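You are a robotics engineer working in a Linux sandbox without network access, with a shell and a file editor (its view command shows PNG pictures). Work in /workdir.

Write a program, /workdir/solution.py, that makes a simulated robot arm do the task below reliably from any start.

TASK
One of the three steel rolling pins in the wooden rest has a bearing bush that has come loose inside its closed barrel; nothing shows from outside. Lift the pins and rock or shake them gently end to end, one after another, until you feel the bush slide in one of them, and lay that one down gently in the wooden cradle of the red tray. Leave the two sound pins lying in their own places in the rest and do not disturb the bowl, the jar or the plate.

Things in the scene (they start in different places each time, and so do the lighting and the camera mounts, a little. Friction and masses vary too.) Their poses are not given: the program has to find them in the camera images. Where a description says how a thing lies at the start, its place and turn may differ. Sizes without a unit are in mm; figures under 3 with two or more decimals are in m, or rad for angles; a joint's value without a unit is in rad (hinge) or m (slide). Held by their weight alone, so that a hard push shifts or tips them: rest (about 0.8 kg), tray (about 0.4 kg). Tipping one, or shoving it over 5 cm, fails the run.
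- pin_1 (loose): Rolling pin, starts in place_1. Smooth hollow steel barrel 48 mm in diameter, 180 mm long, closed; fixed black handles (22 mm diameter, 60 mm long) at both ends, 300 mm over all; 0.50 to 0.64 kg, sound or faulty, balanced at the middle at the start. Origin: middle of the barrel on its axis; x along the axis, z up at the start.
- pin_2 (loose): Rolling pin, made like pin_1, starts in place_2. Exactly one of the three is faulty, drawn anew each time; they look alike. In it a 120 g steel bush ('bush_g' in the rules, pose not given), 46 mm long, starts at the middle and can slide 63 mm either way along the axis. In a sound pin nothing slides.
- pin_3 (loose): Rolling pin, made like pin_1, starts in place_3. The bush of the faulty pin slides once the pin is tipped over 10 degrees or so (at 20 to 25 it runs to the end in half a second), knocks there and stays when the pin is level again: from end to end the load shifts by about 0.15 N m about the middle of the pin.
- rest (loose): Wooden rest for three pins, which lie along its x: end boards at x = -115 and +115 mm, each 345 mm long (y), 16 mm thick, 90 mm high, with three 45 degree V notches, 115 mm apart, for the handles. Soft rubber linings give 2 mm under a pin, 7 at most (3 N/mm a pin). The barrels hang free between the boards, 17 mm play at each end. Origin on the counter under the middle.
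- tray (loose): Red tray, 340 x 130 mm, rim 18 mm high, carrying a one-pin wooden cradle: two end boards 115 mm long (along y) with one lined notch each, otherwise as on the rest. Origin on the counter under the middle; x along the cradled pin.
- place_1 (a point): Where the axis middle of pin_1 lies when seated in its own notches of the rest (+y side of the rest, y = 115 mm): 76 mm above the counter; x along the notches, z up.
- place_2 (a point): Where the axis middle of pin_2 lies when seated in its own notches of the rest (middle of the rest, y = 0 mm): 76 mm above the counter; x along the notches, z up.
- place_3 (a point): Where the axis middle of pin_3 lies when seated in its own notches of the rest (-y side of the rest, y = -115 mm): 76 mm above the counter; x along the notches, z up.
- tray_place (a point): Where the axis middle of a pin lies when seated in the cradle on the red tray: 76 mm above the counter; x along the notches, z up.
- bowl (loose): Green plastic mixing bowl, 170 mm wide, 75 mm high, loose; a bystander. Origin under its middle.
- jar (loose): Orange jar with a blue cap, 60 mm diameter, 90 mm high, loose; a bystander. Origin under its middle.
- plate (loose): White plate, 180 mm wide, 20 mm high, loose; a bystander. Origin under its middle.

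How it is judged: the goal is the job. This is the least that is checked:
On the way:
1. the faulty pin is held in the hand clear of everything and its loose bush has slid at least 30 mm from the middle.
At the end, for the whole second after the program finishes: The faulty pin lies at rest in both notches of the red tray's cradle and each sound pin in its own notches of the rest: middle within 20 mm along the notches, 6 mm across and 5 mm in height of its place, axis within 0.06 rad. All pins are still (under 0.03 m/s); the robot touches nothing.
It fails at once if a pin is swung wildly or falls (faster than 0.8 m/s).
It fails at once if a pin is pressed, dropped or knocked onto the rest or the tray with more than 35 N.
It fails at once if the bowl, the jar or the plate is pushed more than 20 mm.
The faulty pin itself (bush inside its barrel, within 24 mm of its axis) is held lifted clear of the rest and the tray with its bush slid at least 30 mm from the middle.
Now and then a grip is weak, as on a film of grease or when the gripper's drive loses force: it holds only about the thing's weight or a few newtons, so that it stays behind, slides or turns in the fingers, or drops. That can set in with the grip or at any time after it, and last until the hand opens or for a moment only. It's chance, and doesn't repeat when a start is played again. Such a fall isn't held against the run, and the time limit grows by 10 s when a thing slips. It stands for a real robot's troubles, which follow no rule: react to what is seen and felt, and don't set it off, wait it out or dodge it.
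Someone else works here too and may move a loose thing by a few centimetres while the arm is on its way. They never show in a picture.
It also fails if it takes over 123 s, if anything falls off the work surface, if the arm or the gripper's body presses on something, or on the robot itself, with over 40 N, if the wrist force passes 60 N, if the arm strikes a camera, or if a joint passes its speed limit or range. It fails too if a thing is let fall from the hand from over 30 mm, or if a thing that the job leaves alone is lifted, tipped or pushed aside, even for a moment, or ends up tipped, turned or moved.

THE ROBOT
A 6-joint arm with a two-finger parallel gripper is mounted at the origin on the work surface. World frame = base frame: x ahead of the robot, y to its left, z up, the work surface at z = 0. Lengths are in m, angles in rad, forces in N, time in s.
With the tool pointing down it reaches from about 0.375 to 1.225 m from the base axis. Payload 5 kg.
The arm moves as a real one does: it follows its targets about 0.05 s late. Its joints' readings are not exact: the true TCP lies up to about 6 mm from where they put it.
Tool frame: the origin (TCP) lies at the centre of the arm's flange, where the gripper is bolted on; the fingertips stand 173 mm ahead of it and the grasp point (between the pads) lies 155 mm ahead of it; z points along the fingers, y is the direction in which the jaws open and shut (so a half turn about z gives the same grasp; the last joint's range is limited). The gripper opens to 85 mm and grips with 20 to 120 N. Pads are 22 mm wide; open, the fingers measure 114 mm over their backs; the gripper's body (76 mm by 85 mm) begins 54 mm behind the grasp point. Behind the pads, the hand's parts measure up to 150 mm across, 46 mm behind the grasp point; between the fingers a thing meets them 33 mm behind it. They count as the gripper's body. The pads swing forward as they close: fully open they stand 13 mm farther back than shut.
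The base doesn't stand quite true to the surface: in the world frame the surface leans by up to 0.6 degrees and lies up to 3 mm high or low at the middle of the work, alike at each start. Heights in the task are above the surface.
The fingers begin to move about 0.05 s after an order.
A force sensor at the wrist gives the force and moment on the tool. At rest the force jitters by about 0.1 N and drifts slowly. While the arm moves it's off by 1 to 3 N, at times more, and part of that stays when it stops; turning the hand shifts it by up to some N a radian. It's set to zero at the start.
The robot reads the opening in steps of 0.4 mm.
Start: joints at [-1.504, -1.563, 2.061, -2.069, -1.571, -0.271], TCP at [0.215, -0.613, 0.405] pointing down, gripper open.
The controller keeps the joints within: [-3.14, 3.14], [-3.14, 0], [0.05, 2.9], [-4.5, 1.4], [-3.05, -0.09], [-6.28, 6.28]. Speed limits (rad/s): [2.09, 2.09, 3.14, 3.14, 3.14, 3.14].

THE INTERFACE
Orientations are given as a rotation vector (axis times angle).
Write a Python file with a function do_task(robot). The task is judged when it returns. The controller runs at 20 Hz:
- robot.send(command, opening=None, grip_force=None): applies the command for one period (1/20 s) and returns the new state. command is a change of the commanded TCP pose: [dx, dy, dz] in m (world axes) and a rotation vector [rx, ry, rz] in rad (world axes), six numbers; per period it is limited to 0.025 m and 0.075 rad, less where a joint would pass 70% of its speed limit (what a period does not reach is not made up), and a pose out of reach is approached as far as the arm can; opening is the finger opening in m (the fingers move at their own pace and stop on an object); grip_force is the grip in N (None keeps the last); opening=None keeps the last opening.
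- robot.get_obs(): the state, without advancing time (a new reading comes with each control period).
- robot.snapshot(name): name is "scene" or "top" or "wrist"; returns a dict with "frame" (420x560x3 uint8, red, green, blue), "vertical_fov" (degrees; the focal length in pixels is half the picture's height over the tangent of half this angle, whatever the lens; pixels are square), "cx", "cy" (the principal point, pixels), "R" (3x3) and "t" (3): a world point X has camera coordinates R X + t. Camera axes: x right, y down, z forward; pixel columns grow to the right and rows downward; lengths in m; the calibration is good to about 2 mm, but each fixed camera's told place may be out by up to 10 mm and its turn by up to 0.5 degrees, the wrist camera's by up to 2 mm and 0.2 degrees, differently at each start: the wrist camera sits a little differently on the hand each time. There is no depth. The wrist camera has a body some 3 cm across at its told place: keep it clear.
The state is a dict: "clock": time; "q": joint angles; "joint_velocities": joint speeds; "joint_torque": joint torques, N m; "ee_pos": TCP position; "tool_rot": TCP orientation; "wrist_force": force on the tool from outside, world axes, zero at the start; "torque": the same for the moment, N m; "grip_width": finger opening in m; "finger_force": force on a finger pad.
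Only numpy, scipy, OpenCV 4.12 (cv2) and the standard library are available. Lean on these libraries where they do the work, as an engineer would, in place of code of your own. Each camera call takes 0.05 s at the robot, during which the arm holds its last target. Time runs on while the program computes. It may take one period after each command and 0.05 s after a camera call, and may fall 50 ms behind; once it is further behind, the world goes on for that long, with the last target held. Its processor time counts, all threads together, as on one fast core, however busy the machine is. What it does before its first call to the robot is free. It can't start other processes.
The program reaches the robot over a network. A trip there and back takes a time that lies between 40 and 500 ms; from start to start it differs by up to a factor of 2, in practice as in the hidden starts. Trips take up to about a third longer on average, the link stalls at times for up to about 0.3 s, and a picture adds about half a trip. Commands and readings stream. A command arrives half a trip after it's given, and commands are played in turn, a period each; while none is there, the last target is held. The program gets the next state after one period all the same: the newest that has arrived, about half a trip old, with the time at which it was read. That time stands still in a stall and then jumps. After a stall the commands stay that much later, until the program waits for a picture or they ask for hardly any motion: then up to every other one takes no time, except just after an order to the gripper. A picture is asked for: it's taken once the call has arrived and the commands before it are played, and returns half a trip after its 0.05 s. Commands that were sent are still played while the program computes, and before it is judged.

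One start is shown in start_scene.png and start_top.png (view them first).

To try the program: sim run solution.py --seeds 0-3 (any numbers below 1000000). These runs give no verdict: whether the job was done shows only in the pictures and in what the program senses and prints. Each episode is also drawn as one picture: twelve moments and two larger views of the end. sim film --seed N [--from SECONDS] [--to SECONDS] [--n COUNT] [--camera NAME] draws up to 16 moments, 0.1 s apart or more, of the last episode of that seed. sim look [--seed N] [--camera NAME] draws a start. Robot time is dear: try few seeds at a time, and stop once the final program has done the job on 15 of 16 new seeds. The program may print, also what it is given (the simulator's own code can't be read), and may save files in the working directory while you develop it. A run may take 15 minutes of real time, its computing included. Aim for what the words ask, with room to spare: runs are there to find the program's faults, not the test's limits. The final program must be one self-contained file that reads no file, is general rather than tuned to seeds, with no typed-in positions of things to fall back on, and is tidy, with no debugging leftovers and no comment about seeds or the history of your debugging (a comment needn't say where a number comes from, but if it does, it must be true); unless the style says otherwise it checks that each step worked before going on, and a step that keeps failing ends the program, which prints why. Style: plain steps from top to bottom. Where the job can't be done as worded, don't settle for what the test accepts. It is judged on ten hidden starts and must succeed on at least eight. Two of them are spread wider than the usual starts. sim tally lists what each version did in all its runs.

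View /workdir/start_scene.png

View /workdir/start_top.png

```bash
cd /workdir; ls -la; sim --help; sim run --help; sim look --help; sim film --help; nproc; python3 -c "import numpy,scipy,cv2;print(numpy.__version__,scipy.__version__,cv2.__version__)"
```

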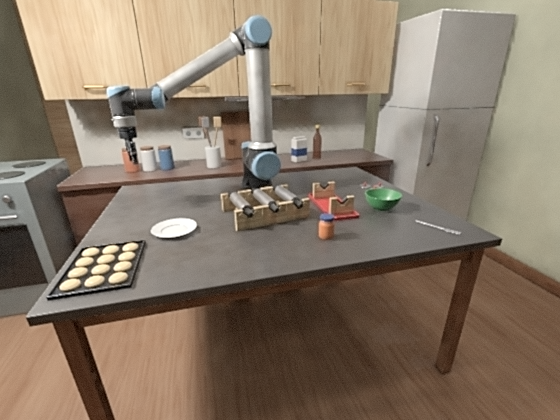

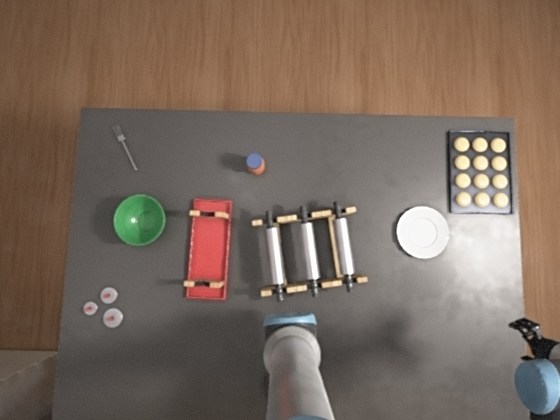

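```text
total 628
drwxr-xr-x  3 agent agent   4096 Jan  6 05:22 .
drwxr-xr-x 23 root  root    4096 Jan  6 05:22 ..
drwxr-xr-x  2 agent agent   4096 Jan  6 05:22 pics
-rw-r--r--  1 agent agent 332652 Jan  1  1970 start_scene.png
-rw-r--r--  1 agent agent 293902 Jan  1  1970 start_top.png
usage: sim [-h] {run,look,film,tally} ...

positional arguments:
  {run,look,film,tally}

options:
  -h, --help            show this help message and exit
usage: sim run [-h] [--seeds SEEDS] [--film] program

positional arguments:
  program

options:
  -h, --help     show this help message and exit
  --seeds SEEDS
  --film
usage: sim look [-h] [--seed SEED] [--camera CAMERA]

options:
  -h, --help       show this help message and exit
  --seed SEED
  --camera CAMERA
usage: sim film [-h] [--seed SEED] [--from START] [--to STOP] [--n N]
                [--camera CAMERA]

options:
  -h, --help       show this help message and exit
  --seed SEED
  --from START
  --to STOP
  --n N
  --camera CAMERA
4
2.3.5 1.16.1 4.12.0
```

```bash
cd /workdir; for s in 1 2 3 4 5 6 7 8; do sim look --seed $s --camera top; done; sim look --seed 1 --camera wrist; ls pics; sim tally
```

```text
picture: /workdir/pics/look_1.png
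picture: /workdir/pics/look_2.png
picture: /workdir/pics/look_3.png
picture: /workdir/pics/look_4.png
picture: /workdir/pics/look_5.png
picture: /workdir/pics/look_6.png
picture: /workdir/pics/look_7.png
picture: /workdir/pics/look_8.png
picture: /workdir/pics/look_9.png
look_1.png
look_2.png
look_3.png
look_4.png
look_5.png
look_6.png
look_7.png
look_8.png
look_9.png
no runs yet
```

```bash
cd /workdir; python3 -c "
import cv2,numpy as np
I=[cv2.imread(f'pics/look_{i}.png') for i in range(1,10)]
print([i.shape for i in I])
I=[cv2.resize(i,(560,420)) for i in I]
cv2.imwrite('m.png',np.vstack([np.hstack(I[k:k+3]) for k in (0,3,6)]))"
```

View /workdir/m.png

```text
[(420, 560, 3), (420, 560, 3), (420, 560, 3), (420, 560, 3), (420, 560, 3), (420, 560, 3), (420, 560, 3), (420, 560, 3), (420, 560, 3)]
```

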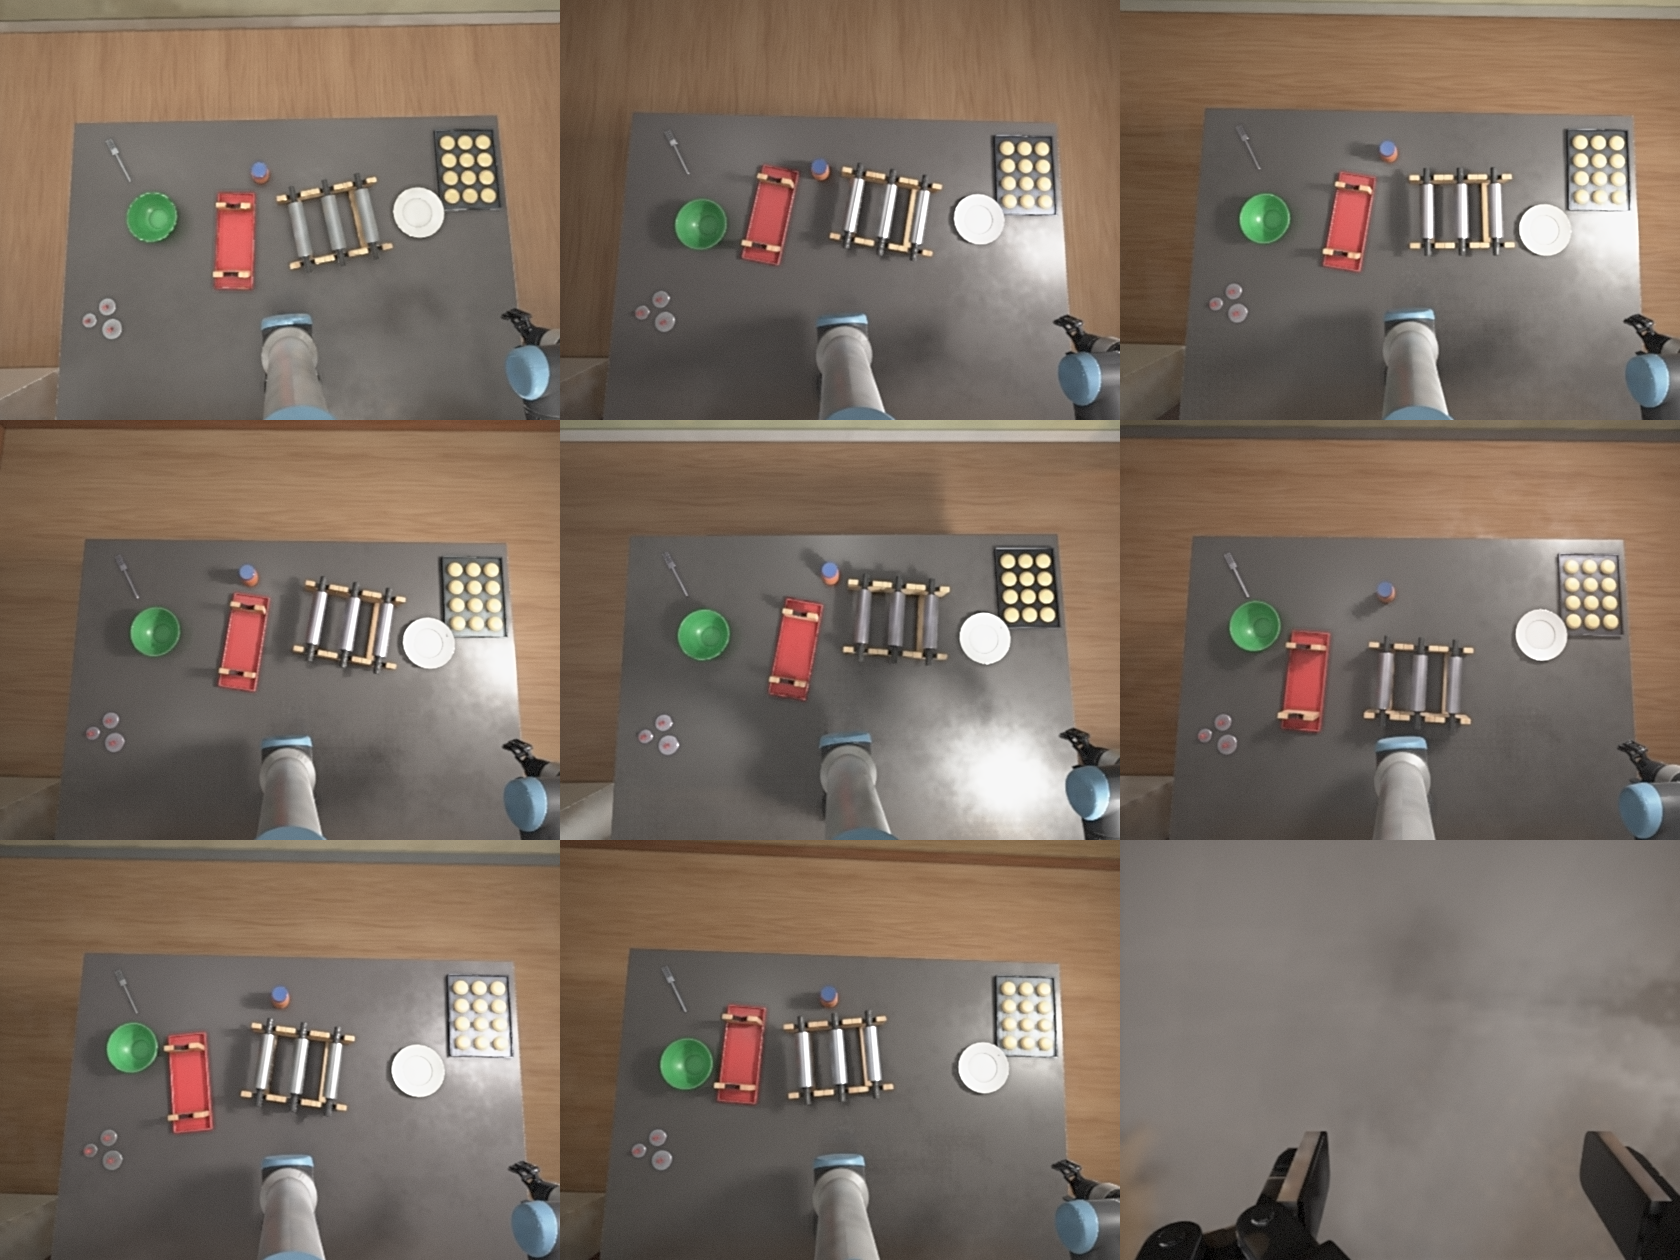

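```bash
cd /workdir; mkdir -p d; cat > e0.py <<'E'
import numpy as np, pickle
from scipy.spatial.transform import Rotation as Ro
def do_task(robot):
    np.set_printoptions(precision=4,suppress=True)
    o=robot.get_obs(); print(o)
    Rt=Ro.from_rotvec(o['tool_rot']).as_matrix(); print(Rt)
    for n in ('top','scene','wrist'):
        s=robot.snapshot(n); R=np.array(s['R']);t=np.array(s['t'])
        print(n,{k:v for k,v in s.items() if k!='frame'},-R.T@t, robot.get_obs()['clock'])
    print('cam in tool',Rt.T@(-R.T@t-o['ee_pos']),Rt.T@R.T)
E
sim run e0.py --seeds 1
```

```text
seed 1: ran (2.92 s)
  peaks (forces smoothed over 0.04 s; joint_speed as a share of its limit): {'wrist_N': 0.03, 'joint_speed': 0.0}
  printed:
    {'clock': 0.0, 'q': array([-1.504 , -1.5633,  2.0612, -2.0688, -1.5708, -0.271 ]), 'joint_velocities': array([-0.0002,  0.0003, -0.0012,  0.0002,  0.0015,  0.001 ]), 'joint_torque': array([  0.3761, -42.5494, -41.2057,  -4.1184,   0.0373,   0.0262]), 'ee_pos': array([ 0.2154, -0.6133,  0.4047]), 'tool_rot': array([ 2.5632, -1.8164,  0.0001]), 'wrist_force': array([0., 0., 0.]), 'torque': array([0.0071, 0.0048, 0.0027]), 'finger_force': 0.0, 'grip_width': 0.085314}
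    [[ 0.3314 -0.9435  0.    ]
     [-0.9435 -0.3314 -0.0001]
     [ 0.0001  0.     -1.    ]]
    top {'vertical_fov': 63.23341284059525, 'cx': 283.82386806236303, 'cy': 206.40622230317425, 'R': array([[-0.0199, -0.9998, -0.001 ],
           [-0.992 ,  0.0199, -0.1247],
           [ 0.1247, -0.0014, -0.9922]]), 't': array([0.0412, 0.6016, 1.1615])} [0.4527 0.0309 1.2275] 0.3583
    scene {'vertical_fov': 69.78675490086641, 'cx': 282.4544157124972, 'cy': 210.47410850280843, 'R': array([[ 0.2892,  0.9573,  0.005 ],
           [ 0.3437, -0.0989, -0.9339],
           [-0.8934,  0.2718, -0.3576]]), 't': array([-0.2027, -0.1448,  1.8113])} [ 1.7267 -0.3126  0.5135] 0.8667
    wrist {'vertical_fov': 50.81622438279035, 'cx': 282.19684777519547, 'cy': 201.40111774670066, 'R': array([[-0.9435, -0.3315,  0.0003],
           [-0.3134,  0.8923,  0.3249],
           [-0.108 ,  0.3064, -0.9458]]), 't': array([0.0179, 0.5725, 0.5922])} [ 0.2602 -0.6864  0.3741] 1.45
    cam in tool [ 0.0838 -0.018   0.0307] [[ 0.0001 -0.9457 -0.325 ]
     [ 1.     -0.      0.0003]
     [-0.0003 -0.325   0.9457]]
1 run
```

```bash
cd /workdir; cat > e1.py <<'E'
import numpy as np, pickle, time
from scipy.spatial.transform import Rotation as Ro
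def down(yaw): return Ro.from_euler('z',yaw)*Ro.from_euler('x',np.pi)
class Arm:
    def __init__(s,r):
        s.r=r;s.o=r.get_obs();s.p=np.array(s.o['ee_pos']);s.R=Ro.from_rotvec(s.o['tool_rot']);s.log=[]
    def step(s,p,R,**k):
        s.o=s.r.send(np.r_[p-s.p,(R*s.R.inv()).as_rotvec()],**k);s.p=p;s.R=R
        s.log.append(dict(s.o,cp=p,cR=R.as_rotvec()))
    def hold(s,n,**k):
        for i in range(n): s.step(s.p,s.R,**k)
    def move(s,p,R,v=.3,w=.8):
        p=np.array(p,float);p0,R0=s.p,s.R;rv=(R*R0.inv()).as_rotvec()
        T=max(1.57*np.linalg.norm(p-p0)/v,1.57*np.linalg.norm(rv)/w,.5);n=int(T*20)+1
        for i in range(1,n+1):
            u=.5-.5*np.cos(np.pi*i/n);s.step(p0+u*(p-p0),Ro.from_rotvec(u*rv)*R0)
def do_task(robot):
    a=Arm(robot);S=[robot.snapshot('top'),robot.snapshot('scene')]
    a.move([.6,-.12,.6],down(0),v=.45);a.hold(4);S.append(robot.snapshot('wrist'));S.append(robot.snapshot('top'))
    print(robot.get_obs()['ee_pos'],robot.get_obs()['q'])
    a.move([.6,.28,.52],down(0),v=.45);a.hold(4);S.append(robot.snapshot('wrist'))
    pickle.dump((S,a.log),open('d/v_%d.pk'%int(S[0]['frame'].sum()),'wb'));print(int(S[0]['frame'].sum()))
E
sim run e1.py --seeds 1,5,6,8 || sim run e1.py --seeds 4-7; ls d
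```

```text
seed 1: ran (8.26 s)
  peaks (forces smoothed over 0.04 s; joint_speed as a share of its limit): {'wrist_N': 3.89, 'joint_speed': 0.35}
  printed:
    [ 0.59999775 -0.1199996   0.59999504] [-0.48574526 -1.73494141  1.85645489 -1.69229569 -1.5707916  -0.4857414 ]
    83771368
seed 5: ran (8.27 s)
  peaks (forces smoothed over 0.04 s; joint_speed as a share of its limit): {'wrist_N': 2.55, 'joint_speed': 0.35}
  printed:
    [ 0.5999988  -0.12000444  0.5999875 ] [-0.48574998 -1.7349337   1.85645919 -1.69229515 -1.57080024 -0.4857263 ]
    80858983
seed 6: ran (8.17 s)
  peaks (forces smoothed over 0.04 s; joint_speed as a share of its limit): {'wrist_N': 4.19, 'joint_speed': 0.35}
  printed:
    [ 0.60001059 -0.11999309  0.60000139] [-0.48572875 -1.73492543  1.8564325  -1.69229857 -1.57077385 -0.48576081]
    73091708
seed 8: ran (7.8 s)
  peaks (forces smoothed over 0.04 s; joint_speed as a share of its limit): {'wrist_N': 6.84, 'joint_speed': 0.35}
  printed:
    [ 0.59999054 -0.11999577  0.60000178] [-0.48574188 -1.73496102  1.85646582 -1.69231856 -1.57080836 -0.48575044]
    72774324
seed 1 drawn, picture: /workdir/pics/film_5_1.png
seed 5 drawn, picture: /workdir/pics/film_5_5.png
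seed 6 drawn, picture: /workdir/pics/film_5_6.png
seed 8 drawn, picture: /workdir/pics/film_5_8.png
4 run
v_72774324.pk
v_73091708.pk
v_80858983.pk
v_83771368.pk
```

```bash
cd /workdir; python3 -c "
import cv2,numpy as np,pickle,glob
rows=[]
for f in sorted(glob.glob('d/v_*')):
    S,l=pickle.load(open(f,'rb'))
    rows.append(np.hstack([S[i]['frame'][...,::-1] for i in (2,4,3)]))
cv2.imwrite('m.png',np.vstack(rows))
cv2.imwrite('m2.png',cv2.resize(S[2]['frame'][...,::-1],None,fx=2.5,fy=2.5,interpolation=cv2.INTER_CUBIC))
np.set_printoptions(precision=3,suppress=True,linewidth=200)
for o in l[::3]: print(o['clock'],o['cp'],o['ee_pos'],o['wrist_force'],o['torque'])
"
```

View /workdir/m.png

View /workdir/m2.png

```text
0.9167 [ 0.216 -0.613  0.405] [ 0.215 -0.613  0.405] [ 0.033 -0.168  0.03 ] [-0.016 -0.001  0.005]
1.125 [ 0.222 -0.605  0.408] [ 0.215 -0.613  0.405] [ 0.107  0.054 -0.043] [-0.003  0.001 -0.001]
1.2333 [ 0.234 -0.589  0.414] [ 0.215 -0.613  0.405] [-0.171 -0.049 -0.101] [-0.005  0.012 -0.005]
1.425 [ 0.254 -0.564  0.424] [ 0.219 -0.609  0.406] [ 0.208 -0.493 -0.172] [-0.11   0.071  0.001]
1.575 [ 0.278 -0.532  0.437] [ 0.228 -0.598  0.411] [ 0.832  1.686 -0.287] [ 0.133 -0.117 -0.009]
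1.725 [ 0.308 -0.494  0.452] [ 0.242 -0.58   0.418] [-1.631 -1.421 -0.83 ] [-0.195  0.141  0.002]
1.8583 [ 0.341 -0.452  0.469] [ 0.26  -0.557  0.427] [-0.561  0.116  1.693] [-0.078  0.061 -0.008]
2.025 [ 0.377 -0.406  0.487] [ 0.289 -0.519  0.442] [-0.24  -0.188 -0.544] [-0.033  0.018  0.009]
2.15 [ 0.414 -0.359  0.506] [ 0.315 -0.486  0.455] [ 0.032  1.299 -0.57 ] [-0.041  0.056  0.001]
2.3 [ 0.45  -0.312  0.524] [ 0.349 -0.442  0.472] [1.022 0.534 0.109] [-0.013  0.034  0.002]
2.475 [ 0.486 -0.267  0.542] [ 0.391 -0.388  0.494] [ 0.413  0.117 -0.452] [ 0.003 -0.024  0.011]
2.5833 [ 0.518 -0.226  0.558] [ 0.418 -0.354  0.507] [ 0.746  1.337 -0.149] [-0.009 -0.03   0.   ]
2.7667 [ 0.546 -0.189  0.573] [ 0.462 -0.297  0.53 ] [-0.424  0.764  0.836] [ 0.038 -0.029  0.008]
2.925 [ 0.569 -0.16   0.584] [ 0.498 -0.251  0.548] [-0.189  0.493  0.597] [ 0.041 -0.05   0.012]
3.075 [ 0.586 -0.138  0.593] [ 0.529 -0.211  0.564] [ 0.247  0.22  -0.438] [ 0.048 -0.045  0.   ]
3.225 [ 0.596 -0.125  0.598] [ 0.555 -0.178  0.577] [ 1.462  1.083 -0.637] [ 0.059 -0.047  0.014]
3.3667 [ 0.6  -0.12  0.6 ] [ 0.575 -0.152  0.587] [-0.064  0.949 -0.224] [ 0.09  -0.063  0.011]
3.5 [ 0.6  -0.12  0.6 ] [ 0.589 -0.135  0.594] [ 0.57   1.519 -0.324] [ 0.12  -0.091  0.011]
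4.7083 [ 0.6   -0.115  0.599] [ 0.6  -0.12  0.6 ] [ 0.092  0.617 -0.317] [ 0.008 -0.003  0.019]
4.8667 [ 0.6   -0.091  0.594] [ 0.6  -0.12  0.6 ] [ 0.25   0.78  -0.382] [ 0.01  -0.012  0.011]
5.025 [ 0.6   -0.049  0.586] [ 0.6   -0.119  0.6  ] [ 0.125 -0.763  0.176] [-0.164 -0.009  0.02 ]
5.1667 [0.6   0.006 0.575] [ 0.6   -0.105  0.597] [-0.303  1.234  0.001] [0.125 0.036 0.015]
5.3167 [0.6   0.069 0.562] [ 0.6   -0.073  0.591] [ 0.45   4.189 -0.06 ] [ 0.542 -0.129  0.008]
5.475 [0.6   0.134 0.549] [ 0.6   -0.03   0.582] [ 0.27  -0.276  0.023] [-0.082 -0.019  0.012]
5.6083 [0.6   0.192 0.538] [0.6   0.022 0.572] [ 0.267  0.739 -0.249] [-0.028 -0.006  0.01 ]
5.7583 [0.6   0.239 0.528] [0.6   0.086 0.559] [-0.395  1.322 -0.458] [ 0.038 -0.     0.01 ]
5.9167 [0.6   0.27  0.522] [0.6   0.153 0.545] [-0.702  1.624 -0.708] [ 0.103 -0.007  0.012]
6.075 [0.6  0.28 0.52] [0.6   0.207 0.534] [ 0.515 -0.941  0.923] [-0.062 -0.013  0.005]
6.2167 [0.6  0.28 0.52] [0.6   0.247 0.527] [0.088 2.853 0.736] [ 0.234 -0.01   0.001]
```

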